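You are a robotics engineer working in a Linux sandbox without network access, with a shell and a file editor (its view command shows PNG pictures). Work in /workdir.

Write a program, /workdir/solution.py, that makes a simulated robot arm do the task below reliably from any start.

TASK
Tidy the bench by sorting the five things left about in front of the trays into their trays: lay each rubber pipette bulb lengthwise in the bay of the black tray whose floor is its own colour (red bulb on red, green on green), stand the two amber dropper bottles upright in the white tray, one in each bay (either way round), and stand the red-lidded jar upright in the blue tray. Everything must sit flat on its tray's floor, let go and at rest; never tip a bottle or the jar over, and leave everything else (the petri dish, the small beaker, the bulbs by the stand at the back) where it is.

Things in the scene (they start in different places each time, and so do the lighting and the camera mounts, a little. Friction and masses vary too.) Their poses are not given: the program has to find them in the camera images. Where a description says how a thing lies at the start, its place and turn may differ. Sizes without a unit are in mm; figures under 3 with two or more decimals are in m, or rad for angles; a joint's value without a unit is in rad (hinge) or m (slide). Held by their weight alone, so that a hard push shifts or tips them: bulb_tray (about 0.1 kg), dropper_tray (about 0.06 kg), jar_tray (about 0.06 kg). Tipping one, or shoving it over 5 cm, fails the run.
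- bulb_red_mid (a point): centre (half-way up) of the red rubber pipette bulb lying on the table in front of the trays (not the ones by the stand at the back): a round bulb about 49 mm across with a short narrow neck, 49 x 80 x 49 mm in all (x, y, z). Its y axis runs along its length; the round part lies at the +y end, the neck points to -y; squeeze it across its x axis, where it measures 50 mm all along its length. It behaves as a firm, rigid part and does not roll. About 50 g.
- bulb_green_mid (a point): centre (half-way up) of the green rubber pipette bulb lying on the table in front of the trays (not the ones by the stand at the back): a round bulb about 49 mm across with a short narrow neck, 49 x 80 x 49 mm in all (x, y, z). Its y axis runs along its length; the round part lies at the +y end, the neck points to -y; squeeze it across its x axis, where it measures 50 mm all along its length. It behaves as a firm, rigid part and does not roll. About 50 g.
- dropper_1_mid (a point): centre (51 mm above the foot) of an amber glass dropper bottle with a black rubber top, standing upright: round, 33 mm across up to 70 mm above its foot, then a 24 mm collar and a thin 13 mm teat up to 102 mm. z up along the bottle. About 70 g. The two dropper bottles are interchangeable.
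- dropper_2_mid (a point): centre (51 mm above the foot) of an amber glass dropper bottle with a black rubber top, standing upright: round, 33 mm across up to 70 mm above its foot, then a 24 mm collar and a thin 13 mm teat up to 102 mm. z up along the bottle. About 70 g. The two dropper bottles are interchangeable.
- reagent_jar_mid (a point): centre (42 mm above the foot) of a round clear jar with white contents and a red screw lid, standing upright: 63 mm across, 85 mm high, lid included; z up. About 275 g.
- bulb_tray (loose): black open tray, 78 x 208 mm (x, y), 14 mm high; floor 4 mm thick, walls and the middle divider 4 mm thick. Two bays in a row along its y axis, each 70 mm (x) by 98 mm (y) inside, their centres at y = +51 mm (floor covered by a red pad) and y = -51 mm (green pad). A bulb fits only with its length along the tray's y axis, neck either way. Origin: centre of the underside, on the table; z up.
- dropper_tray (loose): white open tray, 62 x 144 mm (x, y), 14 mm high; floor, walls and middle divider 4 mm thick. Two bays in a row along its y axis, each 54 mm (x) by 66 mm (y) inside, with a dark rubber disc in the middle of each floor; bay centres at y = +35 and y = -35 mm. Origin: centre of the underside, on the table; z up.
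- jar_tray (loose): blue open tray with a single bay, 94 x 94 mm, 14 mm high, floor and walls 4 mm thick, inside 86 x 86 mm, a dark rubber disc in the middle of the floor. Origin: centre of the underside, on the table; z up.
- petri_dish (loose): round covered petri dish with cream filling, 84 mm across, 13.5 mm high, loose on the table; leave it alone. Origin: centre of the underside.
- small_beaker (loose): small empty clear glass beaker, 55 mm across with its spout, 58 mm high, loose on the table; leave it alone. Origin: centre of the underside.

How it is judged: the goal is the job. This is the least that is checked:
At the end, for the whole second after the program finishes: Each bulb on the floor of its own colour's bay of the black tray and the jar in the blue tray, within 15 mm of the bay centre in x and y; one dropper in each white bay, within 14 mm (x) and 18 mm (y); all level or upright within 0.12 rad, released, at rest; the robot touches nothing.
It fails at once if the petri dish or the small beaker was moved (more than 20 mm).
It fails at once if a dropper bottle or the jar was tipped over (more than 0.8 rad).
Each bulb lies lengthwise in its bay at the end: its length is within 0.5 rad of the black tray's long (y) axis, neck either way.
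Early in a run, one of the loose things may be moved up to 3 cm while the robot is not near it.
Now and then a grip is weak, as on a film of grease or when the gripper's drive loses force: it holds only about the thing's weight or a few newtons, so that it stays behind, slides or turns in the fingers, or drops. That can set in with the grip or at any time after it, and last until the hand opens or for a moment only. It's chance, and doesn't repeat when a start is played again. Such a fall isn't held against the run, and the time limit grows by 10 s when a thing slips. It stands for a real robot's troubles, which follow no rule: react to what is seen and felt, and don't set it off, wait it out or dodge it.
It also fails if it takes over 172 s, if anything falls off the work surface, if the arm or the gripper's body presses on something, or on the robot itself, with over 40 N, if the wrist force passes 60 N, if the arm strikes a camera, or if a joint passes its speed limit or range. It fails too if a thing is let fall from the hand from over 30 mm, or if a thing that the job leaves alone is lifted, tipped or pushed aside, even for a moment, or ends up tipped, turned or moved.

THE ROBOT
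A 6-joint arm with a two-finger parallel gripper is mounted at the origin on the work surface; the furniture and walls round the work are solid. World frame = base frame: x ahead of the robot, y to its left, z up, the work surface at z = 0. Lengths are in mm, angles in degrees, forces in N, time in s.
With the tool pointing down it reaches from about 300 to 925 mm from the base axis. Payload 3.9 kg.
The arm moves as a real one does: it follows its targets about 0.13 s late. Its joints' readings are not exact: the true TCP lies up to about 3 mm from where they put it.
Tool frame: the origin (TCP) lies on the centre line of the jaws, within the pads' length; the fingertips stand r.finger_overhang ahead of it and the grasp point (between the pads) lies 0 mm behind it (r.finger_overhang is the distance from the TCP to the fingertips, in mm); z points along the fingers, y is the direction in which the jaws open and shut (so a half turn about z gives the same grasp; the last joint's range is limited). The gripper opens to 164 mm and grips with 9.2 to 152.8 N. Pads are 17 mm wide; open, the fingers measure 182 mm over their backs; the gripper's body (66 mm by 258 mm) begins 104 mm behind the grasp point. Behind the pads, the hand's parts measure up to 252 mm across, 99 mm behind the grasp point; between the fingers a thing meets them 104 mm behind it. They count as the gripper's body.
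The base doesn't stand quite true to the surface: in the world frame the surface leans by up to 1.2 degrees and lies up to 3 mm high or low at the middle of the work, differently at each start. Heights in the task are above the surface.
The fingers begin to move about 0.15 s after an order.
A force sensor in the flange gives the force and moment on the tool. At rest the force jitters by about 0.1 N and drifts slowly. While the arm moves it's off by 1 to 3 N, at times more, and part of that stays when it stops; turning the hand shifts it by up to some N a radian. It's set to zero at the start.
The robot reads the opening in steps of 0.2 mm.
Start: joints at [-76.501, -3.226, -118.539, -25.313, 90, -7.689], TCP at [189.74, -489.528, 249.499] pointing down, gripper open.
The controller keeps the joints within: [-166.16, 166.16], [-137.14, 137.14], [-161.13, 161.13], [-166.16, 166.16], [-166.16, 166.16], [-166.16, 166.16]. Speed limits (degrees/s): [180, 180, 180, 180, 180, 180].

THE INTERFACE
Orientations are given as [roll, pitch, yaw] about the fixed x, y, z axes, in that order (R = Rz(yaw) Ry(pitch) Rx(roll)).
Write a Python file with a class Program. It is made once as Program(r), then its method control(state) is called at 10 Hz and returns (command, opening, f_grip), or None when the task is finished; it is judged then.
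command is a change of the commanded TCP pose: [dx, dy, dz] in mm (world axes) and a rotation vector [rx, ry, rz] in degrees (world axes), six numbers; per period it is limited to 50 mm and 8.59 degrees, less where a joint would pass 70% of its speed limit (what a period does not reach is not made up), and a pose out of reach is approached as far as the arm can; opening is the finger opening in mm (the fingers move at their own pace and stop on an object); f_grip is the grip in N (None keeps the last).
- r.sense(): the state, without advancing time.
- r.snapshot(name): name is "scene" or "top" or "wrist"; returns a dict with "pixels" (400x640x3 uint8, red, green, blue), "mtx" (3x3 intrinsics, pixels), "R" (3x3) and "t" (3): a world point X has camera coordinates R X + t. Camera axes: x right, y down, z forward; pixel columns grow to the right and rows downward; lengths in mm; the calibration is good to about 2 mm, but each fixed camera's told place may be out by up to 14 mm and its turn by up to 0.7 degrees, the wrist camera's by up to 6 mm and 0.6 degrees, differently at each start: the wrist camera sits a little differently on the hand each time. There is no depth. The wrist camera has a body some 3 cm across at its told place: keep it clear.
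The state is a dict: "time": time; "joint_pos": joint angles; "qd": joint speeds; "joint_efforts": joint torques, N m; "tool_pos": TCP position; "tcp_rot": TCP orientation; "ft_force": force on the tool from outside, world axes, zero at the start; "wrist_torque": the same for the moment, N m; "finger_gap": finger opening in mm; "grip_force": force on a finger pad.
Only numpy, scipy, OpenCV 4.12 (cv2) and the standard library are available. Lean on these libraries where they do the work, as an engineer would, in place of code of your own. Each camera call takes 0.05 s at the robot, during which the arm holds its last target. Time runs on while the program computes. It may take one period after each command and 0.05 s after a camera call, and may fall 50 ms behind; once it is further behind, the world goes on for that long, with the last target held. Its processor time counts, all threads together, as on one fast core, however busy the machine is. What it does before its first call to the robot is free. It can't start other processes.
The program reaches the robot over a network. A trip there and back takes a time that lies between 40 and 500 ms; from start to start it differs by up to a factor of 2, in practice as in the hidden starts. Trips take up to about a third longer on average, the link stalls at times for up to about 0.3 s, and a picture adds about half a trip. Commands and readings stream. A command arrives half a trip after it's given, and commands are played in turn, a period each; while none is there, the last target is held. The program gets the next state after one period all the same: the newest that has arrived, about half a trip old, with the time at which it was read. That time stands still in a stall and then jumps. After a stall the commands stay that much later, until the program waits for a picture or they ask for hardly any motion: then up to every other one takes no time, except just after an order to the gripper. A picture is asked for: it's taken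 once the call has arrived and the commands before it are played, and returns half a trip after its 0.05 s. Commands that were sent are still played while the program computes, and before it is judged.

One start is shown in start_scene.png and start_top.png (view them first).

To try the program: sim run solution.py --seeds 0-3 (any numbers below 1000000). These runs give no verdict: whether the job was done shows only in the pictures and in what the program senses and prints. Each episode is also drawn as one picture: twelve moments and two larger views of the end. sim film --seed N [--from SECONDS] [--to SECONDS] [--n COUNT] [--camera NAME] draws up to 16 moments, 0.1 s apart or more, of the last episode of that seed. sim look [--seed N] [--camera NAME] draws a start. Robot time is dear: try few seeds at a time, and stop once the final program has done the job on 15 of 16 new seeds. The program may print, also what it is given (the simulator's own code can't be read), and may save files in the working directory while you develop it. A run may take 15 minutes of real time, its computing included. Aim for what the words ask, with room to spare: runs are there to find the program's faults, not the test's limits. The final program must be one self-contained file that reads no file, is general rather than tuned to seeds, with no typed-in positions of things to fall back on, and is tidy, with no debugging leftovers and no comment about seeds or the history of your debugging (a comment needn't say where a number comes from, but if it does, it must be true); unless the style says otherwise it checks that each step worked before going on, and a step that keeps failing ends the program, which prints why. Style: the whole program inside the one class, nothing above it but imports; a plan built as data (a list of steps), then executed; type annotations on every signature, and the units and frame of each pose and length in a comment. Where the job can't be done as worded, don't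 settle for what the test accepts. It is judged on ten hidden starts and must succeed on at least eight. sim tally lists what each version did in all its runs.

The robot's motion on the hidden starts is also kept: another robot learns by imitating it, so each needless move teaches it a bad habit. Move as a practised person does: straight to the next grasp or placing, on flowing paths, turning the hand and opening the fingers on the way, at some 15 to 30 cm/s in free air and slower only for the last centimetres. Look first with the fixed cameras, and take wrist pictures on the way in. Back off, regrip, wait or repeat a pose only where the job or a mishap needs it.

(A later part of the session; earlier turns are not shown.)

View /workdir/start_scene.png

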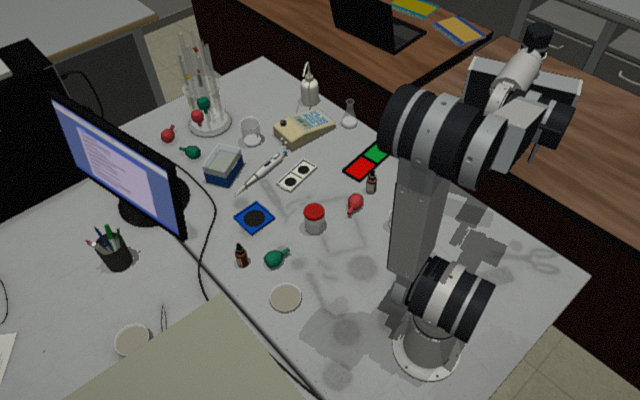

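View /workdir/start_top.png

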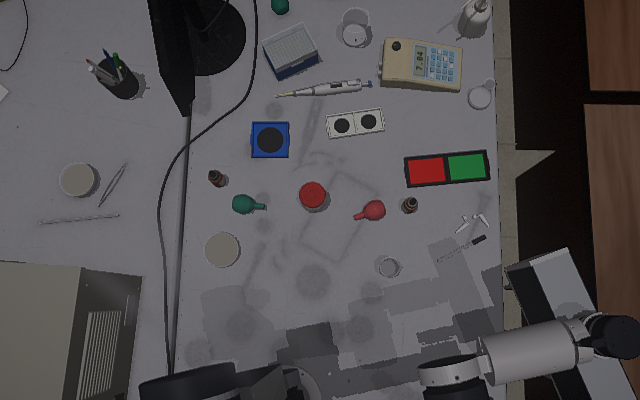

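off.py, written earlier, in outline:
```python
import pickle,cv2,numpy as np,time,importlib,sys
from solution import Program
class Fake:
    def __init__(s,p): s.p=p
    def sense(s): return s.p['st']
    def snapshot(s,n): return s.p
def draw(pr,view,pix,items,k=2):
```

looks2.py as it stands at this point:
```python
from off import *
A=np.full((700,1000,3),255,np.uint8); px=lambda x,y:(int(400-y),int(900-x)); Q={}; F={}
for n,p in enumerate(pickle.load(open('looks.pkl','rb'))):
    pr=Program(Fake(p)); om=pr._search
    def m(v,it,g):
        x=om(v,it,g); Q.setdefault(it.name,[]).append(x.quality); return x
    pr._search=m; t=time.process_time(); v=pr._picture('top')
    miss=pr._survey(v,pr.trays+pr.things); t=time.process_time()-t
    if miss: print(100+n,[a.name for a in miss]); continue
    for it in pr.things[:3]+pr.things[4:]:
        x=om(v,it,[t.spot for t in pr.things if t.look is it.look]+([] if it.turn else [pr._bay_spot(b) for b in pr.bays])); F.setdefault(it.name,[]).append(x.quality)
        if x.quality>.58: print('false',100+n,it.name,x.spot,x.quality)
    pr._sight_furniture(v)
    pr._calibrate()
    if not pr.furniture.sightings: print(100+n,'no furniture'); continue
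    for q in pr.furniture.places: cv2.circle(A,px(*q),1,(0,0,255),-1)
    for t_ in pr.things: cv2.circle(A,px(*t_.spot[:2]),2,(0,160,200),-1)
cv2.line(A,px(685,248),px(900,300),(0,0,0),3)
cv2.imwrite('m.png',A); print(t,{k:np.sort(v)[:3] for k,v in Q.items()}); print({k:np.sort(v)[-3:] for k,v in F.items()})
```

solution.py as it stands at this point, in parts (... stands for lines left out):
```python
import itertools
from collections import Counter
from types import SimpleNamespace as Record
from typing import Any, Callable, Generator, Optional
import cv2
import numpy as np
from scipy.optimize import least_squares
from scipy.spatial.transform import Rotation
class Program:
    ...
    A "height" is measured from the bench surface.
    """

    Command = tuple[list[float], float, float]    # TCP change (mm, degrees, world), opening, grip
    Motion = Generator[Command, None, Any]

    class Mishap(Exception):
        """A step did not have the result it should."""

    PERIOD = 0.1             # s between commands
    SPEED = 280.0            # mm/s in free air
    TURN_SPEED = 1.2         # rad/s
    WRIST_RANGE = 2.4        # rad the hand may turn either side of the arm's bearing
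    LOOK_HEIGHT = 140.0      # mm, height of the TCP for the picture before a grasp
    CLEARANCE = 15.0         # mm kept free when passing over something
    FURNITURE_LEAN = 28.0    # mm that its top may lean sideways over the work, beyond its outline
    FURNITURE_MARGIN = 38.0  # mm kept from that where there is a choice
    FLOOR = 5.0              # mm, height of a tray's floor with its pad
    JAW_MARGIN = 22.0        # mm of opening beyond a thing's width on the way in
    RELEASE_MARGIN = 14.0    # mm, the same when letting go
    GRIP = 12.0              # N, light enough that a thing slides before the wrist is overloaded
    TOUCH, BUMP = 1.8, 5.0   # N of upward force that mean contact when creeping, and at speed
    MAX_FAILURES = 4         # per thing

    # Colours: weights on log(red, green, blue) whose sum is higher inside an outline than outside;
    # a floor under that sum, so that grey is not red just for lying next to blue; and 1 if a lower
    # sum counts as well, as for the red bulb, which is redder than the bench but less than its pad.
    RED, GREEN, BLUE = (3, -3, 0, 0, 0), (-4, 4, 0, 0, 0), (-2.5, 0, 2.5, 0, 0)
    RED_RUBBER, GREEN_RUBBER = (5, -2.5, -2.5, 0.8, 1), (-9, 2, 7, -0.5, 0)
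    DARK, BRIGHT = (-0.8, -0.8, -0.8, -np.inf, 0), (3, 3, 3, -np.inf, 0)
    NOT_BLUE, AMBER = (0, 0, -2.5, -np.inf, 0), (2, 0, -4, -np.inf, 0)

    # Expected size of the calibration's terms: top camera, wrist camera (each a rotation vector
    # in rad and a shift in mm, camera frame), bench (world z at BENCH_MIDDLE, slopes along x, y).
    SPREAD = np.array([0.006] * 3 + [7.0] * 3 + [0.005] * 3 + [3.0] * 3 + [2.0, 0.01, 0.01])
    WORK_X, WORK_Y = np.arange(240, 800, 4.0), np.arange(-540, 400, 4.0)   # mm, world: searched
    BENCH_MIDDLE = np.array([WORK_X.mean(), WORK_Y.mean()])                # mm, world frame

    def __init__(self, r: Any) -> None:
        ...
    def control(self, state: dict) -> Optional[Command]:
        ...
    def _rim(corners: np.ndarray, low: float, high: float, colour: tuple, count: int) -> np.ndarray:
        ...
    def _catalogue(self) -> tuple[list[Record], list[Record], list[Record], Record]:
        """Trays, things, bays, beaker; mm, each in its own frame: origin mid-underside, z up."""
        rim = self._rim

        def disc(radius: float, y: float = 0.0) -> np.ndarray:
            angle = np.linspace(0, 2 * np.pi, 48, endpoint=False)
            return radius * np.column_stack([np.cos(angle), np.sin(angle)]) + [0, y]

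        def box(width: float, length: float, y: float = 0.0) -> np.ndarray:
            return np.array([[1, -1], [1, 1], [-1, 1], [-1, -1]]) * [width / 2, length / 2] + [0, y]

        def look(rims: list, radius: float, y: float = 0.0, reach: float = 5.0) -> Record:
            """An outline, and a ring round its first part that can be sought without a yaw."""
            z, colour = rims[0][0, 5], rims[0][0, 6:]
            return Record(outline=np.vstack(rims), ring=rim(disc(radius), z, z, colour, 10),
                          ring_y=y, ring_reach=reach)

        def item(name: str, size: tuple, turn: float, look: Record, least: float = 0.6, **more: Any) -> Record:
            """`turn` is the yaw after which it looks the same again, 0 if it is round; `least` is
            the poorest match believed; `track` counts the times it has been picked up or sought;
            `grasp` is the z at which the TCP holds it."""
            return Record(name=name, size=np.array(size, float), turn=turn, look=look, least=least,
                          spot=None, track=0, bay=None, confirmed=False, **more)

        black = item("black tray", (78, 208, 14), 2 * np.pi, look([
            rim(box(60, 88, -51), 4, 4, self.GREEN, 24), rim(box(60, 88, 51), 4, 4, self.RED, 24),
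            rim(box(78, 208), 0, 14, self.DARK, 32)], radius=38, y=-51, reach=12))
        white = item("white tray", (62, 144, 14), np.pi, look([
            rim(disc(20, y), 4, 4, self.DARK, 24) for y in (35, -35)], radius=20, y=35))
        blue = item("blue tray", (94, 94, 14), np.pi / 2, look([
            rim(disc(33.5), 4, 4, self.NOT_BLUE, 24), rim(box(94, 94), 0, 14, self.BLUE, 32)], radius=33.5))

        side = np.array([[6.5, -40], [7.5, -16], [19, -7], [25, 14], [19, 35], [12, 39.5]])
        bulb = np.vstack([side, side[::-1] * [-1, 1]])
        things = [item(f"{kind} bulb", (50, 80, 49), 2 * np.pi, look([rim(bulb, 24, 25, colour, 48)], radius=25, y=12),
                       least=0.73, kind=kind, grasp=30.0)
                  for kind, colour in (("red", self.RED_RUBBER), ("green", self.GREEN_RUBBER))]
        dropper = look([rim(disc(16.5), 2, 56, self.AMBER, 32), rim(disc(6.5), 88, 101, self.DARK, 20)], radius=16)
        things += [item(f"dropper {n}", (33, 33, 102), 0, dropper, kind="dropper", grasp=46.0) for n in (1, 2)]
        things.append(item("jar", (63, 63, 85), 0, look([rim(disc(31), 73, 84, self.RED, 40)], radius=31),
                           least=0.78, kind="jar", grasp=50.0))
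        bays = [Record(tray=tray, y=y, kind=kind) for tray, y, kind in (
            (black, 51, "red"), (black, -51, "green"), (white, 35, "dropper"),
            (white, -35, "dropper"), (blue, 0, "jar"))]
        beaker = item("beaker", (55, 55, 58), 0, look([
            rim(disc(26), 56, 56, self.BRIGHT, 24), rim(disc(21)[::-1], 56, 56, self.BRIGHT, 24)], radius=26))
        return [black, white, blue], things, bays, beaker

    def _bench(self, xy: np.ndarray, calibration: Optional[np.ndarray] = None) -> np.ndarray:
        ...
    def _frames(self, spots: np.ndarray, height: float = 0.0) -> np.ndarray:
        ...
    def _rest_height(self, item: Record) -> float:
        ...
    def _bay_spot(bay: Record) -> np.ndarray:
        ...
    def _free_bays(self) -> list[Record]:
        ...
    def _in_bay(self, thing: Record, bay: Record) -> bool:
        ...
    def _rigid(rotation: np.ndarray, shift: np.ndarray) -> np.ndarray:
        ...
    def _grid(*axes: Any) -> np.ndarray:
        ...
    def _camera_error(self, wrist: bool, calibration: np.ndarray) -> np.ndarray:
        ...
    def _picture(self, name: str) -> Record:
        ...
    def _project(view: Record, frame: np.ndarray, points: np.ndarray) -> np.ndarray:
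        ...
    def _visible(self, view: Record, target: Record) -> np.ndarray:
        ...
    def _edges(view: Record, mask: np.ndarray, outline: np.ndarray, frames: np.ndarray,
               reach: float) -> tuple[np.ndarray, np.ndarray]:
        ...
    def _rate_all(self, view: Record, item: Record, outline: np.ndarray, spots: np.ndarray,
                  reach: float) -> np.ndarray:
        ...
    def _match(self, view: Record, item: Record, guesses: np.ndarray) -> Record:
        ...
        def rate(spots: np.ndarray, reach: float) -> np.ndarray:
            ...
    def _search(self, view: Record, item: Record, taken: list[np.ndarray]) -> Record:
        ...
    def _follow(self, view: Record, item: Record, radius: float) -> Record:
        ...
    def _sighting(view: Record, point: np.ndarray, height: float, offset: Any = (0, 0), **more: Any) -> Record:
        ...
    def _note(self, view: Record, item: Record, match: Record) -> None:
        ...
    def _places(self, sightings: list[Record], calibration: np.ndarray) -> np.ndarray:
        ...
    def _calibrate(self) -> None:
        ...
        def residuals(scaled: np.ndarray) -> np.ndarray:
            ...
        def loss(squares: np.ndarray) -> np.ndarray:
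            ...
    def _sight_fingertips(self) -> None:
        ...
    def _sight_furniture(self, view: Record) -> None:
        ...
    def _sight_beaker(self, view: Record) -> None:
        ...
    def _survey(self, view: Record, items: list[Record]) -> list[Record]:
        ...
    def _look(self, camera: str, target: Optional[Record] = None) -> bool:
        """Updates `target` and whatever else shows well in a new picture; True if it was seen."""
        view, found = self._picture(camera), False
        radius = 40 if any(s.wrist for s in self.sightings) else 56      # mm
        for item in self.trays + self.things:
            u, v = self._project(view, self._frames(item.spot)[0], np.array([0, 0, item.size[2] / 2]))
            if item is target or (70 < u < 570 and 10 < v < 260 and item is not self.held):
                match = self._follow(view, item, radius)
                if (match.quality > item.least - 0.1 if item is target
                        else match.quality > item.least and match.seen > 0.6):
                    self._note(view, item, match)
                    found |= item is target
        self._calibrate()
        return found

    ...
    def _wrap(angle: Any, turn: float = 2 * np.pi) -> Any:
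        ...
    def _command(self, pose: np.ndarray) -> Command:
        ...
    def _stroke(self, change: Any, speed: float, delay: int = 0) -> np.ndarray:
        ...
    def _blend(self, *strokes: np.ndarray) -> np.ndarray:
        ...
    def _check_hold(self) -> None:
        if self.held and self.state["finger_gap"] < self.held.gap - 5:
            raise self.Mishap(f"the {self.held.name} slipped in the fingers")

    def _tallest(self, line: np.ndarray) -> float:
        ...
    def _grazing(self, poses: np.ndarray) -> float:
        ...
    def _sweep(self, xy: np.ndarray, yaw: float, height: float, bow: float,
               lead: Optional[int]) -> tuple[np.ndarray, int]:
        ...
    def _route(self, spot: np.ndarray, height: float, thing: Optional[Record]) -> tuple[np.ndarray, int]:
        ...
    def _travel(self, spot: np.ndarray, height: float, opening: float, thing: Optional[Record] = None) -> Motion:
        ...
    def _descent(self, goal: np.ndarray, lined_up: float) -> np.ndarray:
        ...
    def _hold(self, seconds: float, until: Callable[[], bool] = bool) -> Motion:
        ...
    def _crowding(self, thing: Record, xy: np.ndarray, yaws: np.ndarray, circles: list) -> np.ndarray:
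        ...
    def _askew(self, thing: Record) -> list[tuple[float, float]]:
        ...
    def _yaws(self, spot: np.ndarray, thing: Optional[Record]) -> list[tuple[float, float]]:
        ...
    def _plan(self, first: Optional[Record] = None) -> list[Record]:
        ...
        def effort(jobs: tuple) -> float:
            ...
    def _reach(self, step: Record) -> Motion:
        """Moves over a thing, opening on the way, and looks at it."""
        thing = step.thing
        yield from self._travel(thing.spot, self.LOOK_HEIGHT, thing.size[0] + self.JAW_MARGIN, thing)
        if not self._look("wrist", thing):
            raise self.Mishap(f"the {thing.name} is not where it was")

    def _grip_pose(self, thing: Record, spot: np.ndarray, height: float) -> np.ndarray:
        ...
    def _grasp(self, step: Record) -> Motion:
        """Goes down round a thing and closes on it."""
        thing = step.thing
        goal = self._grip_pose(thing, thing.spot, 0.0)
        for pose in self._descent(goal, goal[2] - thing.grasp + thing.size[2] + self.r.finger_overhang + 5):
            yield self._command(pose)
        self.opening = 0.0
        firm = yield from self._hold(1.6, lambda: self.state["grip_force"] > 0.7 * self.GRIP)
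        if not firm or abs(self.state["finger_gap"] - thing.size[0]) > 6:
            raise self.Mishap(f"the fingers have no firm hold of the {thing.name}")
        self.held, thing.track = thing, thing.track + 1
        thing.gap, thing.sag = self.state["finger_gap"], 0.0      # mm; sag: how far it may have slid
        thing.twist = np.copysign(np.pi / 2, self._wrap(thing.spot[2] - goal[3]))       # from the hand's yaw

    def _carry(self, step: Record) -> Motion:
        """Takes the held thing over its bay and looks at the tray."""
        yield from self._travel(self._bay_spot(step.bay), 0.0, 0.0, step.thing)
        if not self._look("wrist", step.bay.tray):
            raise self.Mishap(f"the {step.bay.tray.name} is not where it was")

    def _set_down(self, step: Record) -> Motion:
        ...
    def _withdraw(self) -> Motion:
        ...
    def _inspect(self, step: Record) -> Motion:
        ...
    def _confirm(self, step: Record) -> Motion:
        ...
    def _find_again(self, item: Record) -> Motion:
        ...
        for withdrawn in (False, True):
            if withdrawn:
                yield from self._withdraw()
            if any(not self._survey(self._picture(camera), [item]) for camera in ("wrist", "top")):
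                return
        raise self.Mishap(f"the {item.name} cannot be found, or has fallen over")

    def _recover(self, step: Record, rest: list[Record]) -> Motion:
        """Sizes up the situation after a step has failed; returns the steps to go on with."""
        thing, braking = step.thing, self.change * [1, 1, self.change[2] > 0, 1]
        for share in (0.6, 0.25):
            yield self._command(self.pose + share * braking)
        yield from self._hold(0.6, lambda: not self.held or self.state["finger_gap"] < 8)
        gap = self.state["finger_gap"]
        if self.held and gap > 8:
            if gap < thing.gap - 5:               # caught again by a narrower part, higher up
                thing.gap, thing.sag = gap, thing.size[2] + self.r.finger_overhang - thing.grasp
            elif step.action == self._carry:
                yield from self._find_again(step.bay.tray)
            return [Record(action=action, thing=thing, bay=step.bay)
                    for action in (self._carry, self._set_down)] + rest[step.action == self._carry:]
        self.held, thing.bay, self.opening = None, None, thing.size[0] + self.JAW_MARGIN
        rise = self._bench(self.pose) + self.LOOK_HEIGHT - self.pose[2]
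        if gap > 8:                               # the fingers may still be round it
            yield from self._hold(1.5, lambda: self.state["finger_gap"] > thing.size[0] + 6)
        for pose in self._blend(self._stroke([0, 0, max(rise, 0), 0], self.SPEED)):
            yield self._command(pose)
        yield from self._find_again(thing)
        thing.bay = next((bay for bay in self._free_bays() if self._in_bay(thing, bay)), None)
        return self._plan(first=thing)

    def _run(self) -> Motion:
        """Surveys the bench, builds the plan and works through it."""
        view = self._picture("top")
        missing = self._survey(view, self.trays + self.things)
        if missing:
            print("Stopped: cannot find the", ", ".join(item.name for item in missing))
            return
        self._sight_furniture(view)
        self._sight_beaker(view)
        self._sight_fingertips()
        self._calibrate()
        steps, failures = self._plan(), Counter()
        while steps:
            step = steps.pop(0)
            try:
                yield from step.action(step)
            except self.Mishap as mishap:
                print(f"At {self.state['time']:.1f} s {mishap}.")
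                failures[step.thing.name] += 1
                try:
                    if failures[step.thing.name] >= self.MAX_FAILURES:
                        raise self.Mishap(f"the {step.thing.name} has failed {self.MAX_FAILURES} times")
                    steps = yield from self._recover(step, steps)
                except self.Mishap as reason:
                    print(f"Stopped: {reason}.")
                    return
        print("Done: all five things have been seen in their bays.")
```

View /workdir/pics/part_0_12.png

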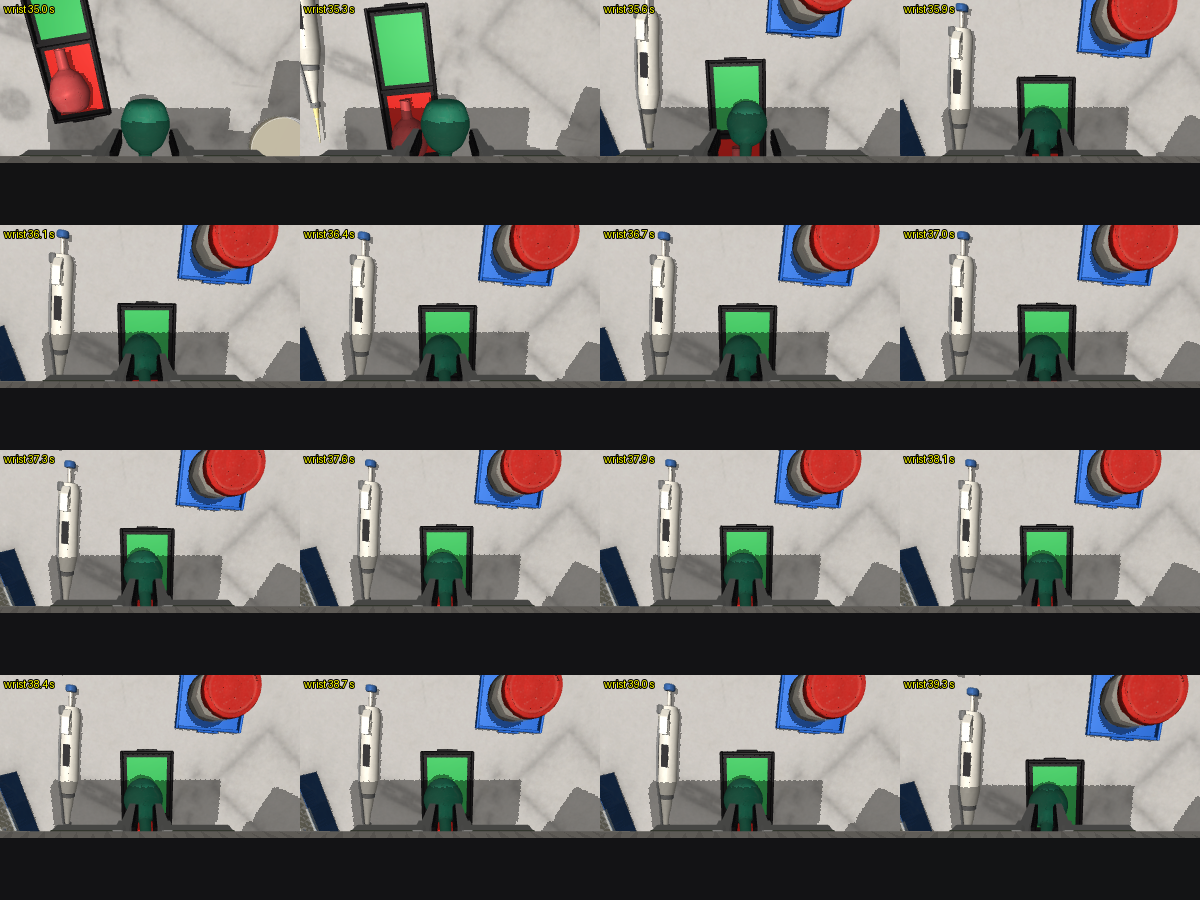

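```bash
cd /workdir; cat > dbg.py <<'E'
from off import *
import glob
a=np.linspace(0,2*np.pi,48,endpoint=False); disc=lambda r:r*np.c_[np.cos(a),np.sin(a)]; rim=Program._rim; I=-np.inf; D=Program.DARK
S=[];W=[]
for f in sorted(glob.glob('d/r*.pkl')):
    P,L=pickle.load(open(f,'rb'))
    for i,p in enumerate(P):
        if 'm' not in p or i<2 or p['name']!='wrist': continue
        pr=Program(Fake(p)); pr.calibration=p['cal']; pr.mount=p['mount']
        for it in pr.trays+pr.things:
            it.spot,b=p['items'][it.name]
            if it.name==p['held']: pr.held=it; it.sag=0
        v=pr._picture('wrist'); it=pr.things[2]
        for n,s,q,seen in p['m']:
            if s is None: continue
            if n.startswith('dropper') and not p['items'][n][1] and seen>.8 and not (f=='d/r79930.pkl' and i in(5,21)) and q>.55:
                u,w=pr._project(v,np.eye(4),np.array([*s[:2],50]))
                if abs(u-320)<110: S.append((pr,v,s))
            if n=='white tray' and seen>.5 and not any(p['items'][f'dropper {k}'][1] for k in(1,2)): W+=[(pr,v,pr._bay_spot(b)) for b in pr.bays[2:4]]
print(len(S),len(W))
def part(o,reach=2): 
    r=[]
    for pr,v,s in S:
        c,m=pr._edges(v,pr._visible(v,None),o,pr._frames(s),reach); r.append(c.sum()/max(m.sum(),1))
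    return np.array([np.mean(r),np.min(r)])
import itertools
for name,rs,lo,hi,cs in [('collar',(10,11,12),(62,68,74),(70,76,82),[D,(-3,0,0,I,0)]),('teat',(6,6.5,7),(78,84,90),(95,98,101),[D,(-1.5,-1.5,-1.5,I,0)]),('body',(15.5,16.5),(2,),(52,58,64),[Program.AMBER,(3,0,-5,I,0),(2,0,-5,I,1)])]:
    for c in cs: print(name,c,sorted([(part(rim(disc(r),l,h,c,20)).round(2).tolist(),r,l,h) for r,l,h in itertools.product(rs,lo,hi)])[-3:])
pickle.dump(None,open('/dev/null','wb'))
E
python3 dbg.py
```

```text
30 24
collar (-0.8, -0.8, -0.8, -inf, 0) [([0.76, 0.2], 12, 68, 76), ([0.77, 0.47], 12, 62, 82), ([0.78, 0.47], 12, 68, 82)]
collar (-3, 0, 0, -inf, 0) [([0.88, 0.66], 12, 62, 76), ([0.88, 0.75], 12, 62, 82), ([0.89, 0.71], 12, 68, 82)]
teat (-0.8, -0.8, -0.8, -inf, 0) [([0.94, 0.57], 6.5, 78, 98), ([0.94, 0.58], 6, 78, 98), ([0.94, 0.59], 6, 78, 95)]
teat (-1.5, -1.5, -1.5, -inf, 0) [([0.99, 0.81], 6.5, 78, 98), ([0.99, 0.82], 6, 78, 98), ([0.99, 0.83], 6, 78, 95)]
body (2, 0, -4, -inf, 0) [([0.82, 0.53], 16.5, 2, 58), ([0.84, 0.55], 15.5, 2, 64), ([0.86, 0.64], 16.5, 2, 64)]
body (3, 0, -5, -inf, 0) [([0.83, 0.54], 16.5, 2, 58), ([0.86, 0.57], 15.5, 2, 64), ([0.87, 0.65], 16.5, 2, 64)]
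body (2, 0, -5, -inf, 1) [([0.88, 0.64], 16.5, 2, 58), ([0.9, 0.62], 15.5, 2, 64), ([0.92, 0.75], 16.5, 2, 64)]
```

```bash
cd /workdir; sed -i '/^import itertools/,$d' dbg.py; cat >> dbg.py <<'E'
K=(-1.5,-1.5,-1.5,I,0); NR=(-3,0,0,I,0)
V=dict(old=[rim(disc(16.5),2,56,Program.AMBER,32),rim(disc(6.5),88,101,D,20)],
 new=[rim(disc(16.5),2,64,Program.AMBER,24),rim(disc(12),65,82,NR,20),rim(disc(6.5),78,98,K,20)],
 new2=[rim(disc(16.5),2,64,Program.AMBER,24),rim(disc(12),65,82,NR,16),rim(disc(6.5),78,98,D,28)],
 new3=[rim(disc(16.5),2,64,Program.AMBER,24),rim(disc(6.5),78,98,K,32)])
Ls=pickle.load(open('looks.pkl','rb')); T=[]
for p in Ls:
    pr=Program(Fake(p)); v=pr._picture('top'); pr._survey(v,pr.trays+pr.things); T.append((pr,v,[t.spot.copy() for t in pr.things[2:4]]))
def q(pr,v,s,o,r):
    it=pr.things[2]; it.bay=None; it.look.outline=np.vstack(o); it.spot=s.copy(); m=pr._follow(v,it,r); return m.quality,np.linalg.norm((m.spot-s)[:2]),m.seen
for k,o in V.items():
    a=np.array([q(*x,o,40) for x in S]); b=np.array([q(*x,o,30) for x in W]); c=np.array([q(pr,v,s,o,8) for pr,v,ss in T for s in ss])
    d=[pr._search(v,pr.things[2],ss+[pr._bay_spot(b) for b in pr.bays]).quality for pr,v,ss in T]
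    print(k,'wrist true',np.sort(a[:,0])[:3],'shift',np.sort(a[:,1])[-3:],'disc',np.sort(b[b[:,2]>.5,0])[-3:],'top true',np.sort(c[:,0])[:3],'false',np.sort(d)[-3:])
E
python3 dbg.py
```

```text
30 24
old wrist true [0.64 0.7  0.72] shift [0.33 0.48 1.02] disc [0.64 0.64 0.71] top true [0.69 0.71 0.75] false [0.53 0.55 0.55]
new wrist true [0.8  0.84 0.85] shift [1.37 1.38 1.49] disc [0.53 0.57 0.58] top true [0.71 0.74 0.76] false [0.55 0.56 0.58]
new2 wrist true [0.74 0.81 0.84] shift [1.36 1.46 1.47] disc [0.49 0.52 0.56] top true [0.66 0.68 0.68] false [0.56 0.56 0.58]
new3 wrist true [0.84 0.86 0.89] shift [1.13 1.28 1.5 ] disc [0.55 0.55 0.6 ] top true [0.75 0.77 0.78] false [0.62 0.63 0.66]
```

```bash
cd /workdir; python3 - <<'E'
s=open('solution.py').read()
def rep(a,b):
    global s
    assert a in s,a
    s=s.replace(a,b)
def cut(a,b,new):
    global s
    i=s.index(a); j=s.index(b,i); s=s[:i]+new+s[j:]
rep('''        """A step did not have the result it should."""
''','''        """A step did not have the result it should; `lost` is an item that must be sought anew."""

        def __init__(self, why: str, lost: Optional[Record] = None) -> None:
            super().__init__(why)
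            self.lost = lost
''')
rep('''    DARK, BRIGHT = (-0.8, -0.8, -0.8, -np.inf, 0), (3, 3, 3, -np.inf, 0)
    NOT_BLUE, AMBER = (0, 0, -2.5, -np.inf, 0), (2, 0, -4, -np.inf, 0)
''','''    DARK, BLACK, BRIGHT = (-0.8, -0.8, -0.8, -np.inf, 0), (-1.5, -1.5, -1.5, -np.inf, 0), (3, 3, 3, -np.inf, 0)
    NOT_RED, NOT_BLUE, AMBER = (-3, 0, 0, -np.inf, 0), (0, 0, -2.5, -np.inf, 0), (2, 0, -4, -np.inf, 0)
''')
cut("        dropper = look(","        things.append(",'''        dropper = look([rim(disc(16.5), 2, 64, self.AMBER, 24), rim(disc(12), 65, 82, self.NOT_RED, 20),
                        rim(disc(6.5), 78, 98, self.BLACK, 20)], radius=16)
        things += [item(f"dropper {n}", (33, 33, 102), 0, dropper, least=0.63, kind="dropper", grasp=46.0)
                   for n in (1, 2)]
''')
rep("least=0.73","least=0.7"); rep("least=0.78","least=0.75")
rep('''                if (match.quality > item.least - 0.1 if item is target
                        else match.quality > item.least and match.seen > 0.6):''','''                if match.quality > item.least and (item is target or match.seen > 0.6):''')
rep('''            raise self.Mishap(f"the {self.held.name} slipped in the fingers")''','''            under_way = np.linalg.norm(self.state["tool_pos"][:2] - self.held.spot[:2]) > 20
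            raise self.Mishap(f"the {self.held.name} slipped in the fingers", self.held if under_way else None)''')
rep('is not where it was")\n\n    def _grip_pose','is not where it was", thing)\n\n    def _grip_pose')
rep('''{step.bay.tray.name} is not where it was")''','''{step.bay.tray.name} is not where it was", step.bay.tray)''')
cut("        for pose in self._descent(goal, goal[2] - thing.grasp","        self.opening = 0.0",'''        resting = self.state["ft_force"][2]
        for pose in self._descent(goal, goal[2] - thing.grasp + thing.size[2] + self.r.finger_overhang + 5):
            if self.state["ft_force"][2] - resting > 2 * self.BUMP:
                raise self.Mishap(f"the fingers met something on the way down to the {thing.name}")
            yield self._command(pose)
''')
cut("    def _recover(","    def _run(",'''    def _recover(self, step: Record, lost: Optional[Record], rest: list[Record]) -> Motion:
        """Sizes up the situation after a step has failed; returns the steps to go on with."""
        thing, braking = step.thing, self.change * [1, 1, self.change[2] > 0, 1]
        for share in (0.6, 0.25):
            yield self._command(self.pose + share * braking)
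        yield from self._hold(0.6, lambda: not self.held or self.state["finger_gap"] < 8)
        gap = self.state["finger_gap"]
        if self.held and thing.kind == "dropper" and 8 < gap < thing.gap - 5:   # caught by its top
            thing.gap, thing.sag = gap, thing.size[2] + self.r.finger_overhang - thing.grasp
        if self.held and gap > thing.gap - 5:
            if lost is step.bay.tray:
                yield from self._find_again(lost)
            return [Record(action=action, thing=thing, bay=step.bay)
                    for action in (self._carry, self._set_down)] + rest[step.action == self._carry:]
        self.held, thing.bay, self.opening = None, None, thing.size[0] + self.JAW_MARGIN
        if gap > 8:                               # the fingers may still be round it
            yield from self._hold(1.5, lambda: self.state["finger_gap"] > thing.size[0] + 6)
        if lost:
            climb = self._bench(self.pose) + self.LOOK_HEIGHT - self.pose[2]
            for pose in self._blend(self._stroke([0, 0, max(climb, 0), 0], self.SPEED)):
                yield self._command(pose)
            yield from self._find_again(thing)
            thing.bay = next((bay for bay in self._free_bays() if self._in_bay(thing, bay)), None)
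        return self._plan(first=thing)

''')
rep("self._recover(step, steps)","self._recover(step, mishap.lost, steps)")
open('solution.py','w').write(s)
s=open('wrap.txt').read()
s=s.replace("        if c is None:\n","        if s.held and st['grip_force'] < 8 and s.log[-2][0]['grip_force'] >= 8: print('sag', s.held.name, round(st['time'], 1), fr, st['grip_force'])\n        if c is None:\n")
open('wrap.txt','w').write(s)
E
python3 looks2.py | grep -v false; inj(){ (cat solution.py wrap.txt; echo "FAULTS=$2"; cat inj.txt) > inj.py; sim run inj.py --seeds $1; }
inj 12 "dict(red=(9,11),green=(12,14),jar=(1,3),dropper=(1,2))"; inj 13 "dict(dropper=(1,1),red=(12,14),green=(9,11))"
```

```text
0.9612296080000107 {'black tray': array([0.91, 0.94, 0.94]), 'white tray': array([0.94, 0.96, 0.96]), 'blue tray': array([0.89, 0.94, 0.94]), 'red bulb': array([0.88, 0.89, 0.9 ]), 'green bulb': array([0.9 , 0.92, 0.95]), 'dropper 1': array([0.76, 0.79, 0.8 ]), 'dropper 2': array([0.72, 0.74, 0.76]), 'jar': array([0.95, 0.96, 0.97])}
{'red bulb': array([0.67, 0.67, 0.69]), 'green bulb': array([0.69, 0.69, 0.7 ]), 'dropper 1': array([0.56, 0.56, 0.58]), 'jar': array([0.41, 0.42, 0.42])}
seed 12: ran (65.42 s, 0.51 s of it while the program computed)
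  peaks (forces smoothed over 0.04 s; joint_speed as a share of its limit): {'wrist_N': 33.48, 'joint_speed': 0.49}
  printed:
    tag 92803
    inject jar 4.3
    sag jar 4.5 _carry 4.408521311270306
    At 4.9 s the jar slipped in the fingers.
    inject dropper 2 14.6417
    sag dropper 2 14.8 _carry 0.1378129207296297
    At 15.1 s the dropper 2 slipped in the fingers.
    inject red bulb 25.725
    sag red bulb 25.9 _carry 0.0
    At 26.2 s the red bulb slipped in the fingers.
    inject green bulb 38.8167
    sag green bulb 39.0 _carry 0.0
    At 40.3 s the green bulb met something on the way down.
    At 57.1 s the green bulb is not in its bay.
    Done: all five things have been seen in their bays.
    touch [-1.0, 1.1, -0.0, 9.1, 4.3, 4.7] pics 23 tips 2 furn 88 5 bench [ 0.1  0.3 -0.3]
    jar [ 2.5 -1.7] 1.0 red bulb [ 2.5 -2.9] 0.74 green bulb [12.4 -5.3] 0.81 dropper 1 [-2.5  0.9] 0.98 dropper 2 [-3.1  0.9] 0.95
seed 12 drawn, picture: /workdir/pics/film_25_12.png
1 run
seed 13: ran (17.34 s, 0.5 s of it while the program computed)
  peaks (forces smoothed over 0.04 s; joint_speed as a share of its limit): {'wrist_N': 3.78, 'joint_speed': 0.25}
  printed:
    tag 79930
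    inject red bulb 5.775
    sag red bulb 6.0 _carry 0.0
    At 6.5 s the red bulb slipped in the fingers.
    At 10.0 s the fingers have no firm hold of the red bulb.
    At 12.9 s the fingers have no firm hold of the red bulb.
    At 15.8 s the fingers have no firm hold of the red bulb.
    Stopped: the red bulb has failed 4 times.
    touch [] pics 8 tips 2 furn 84 4 bench [0.8 0.1 0. ]
seed 13 drawn, picture: /workdir/pics/film_26_13.png
1 run
```

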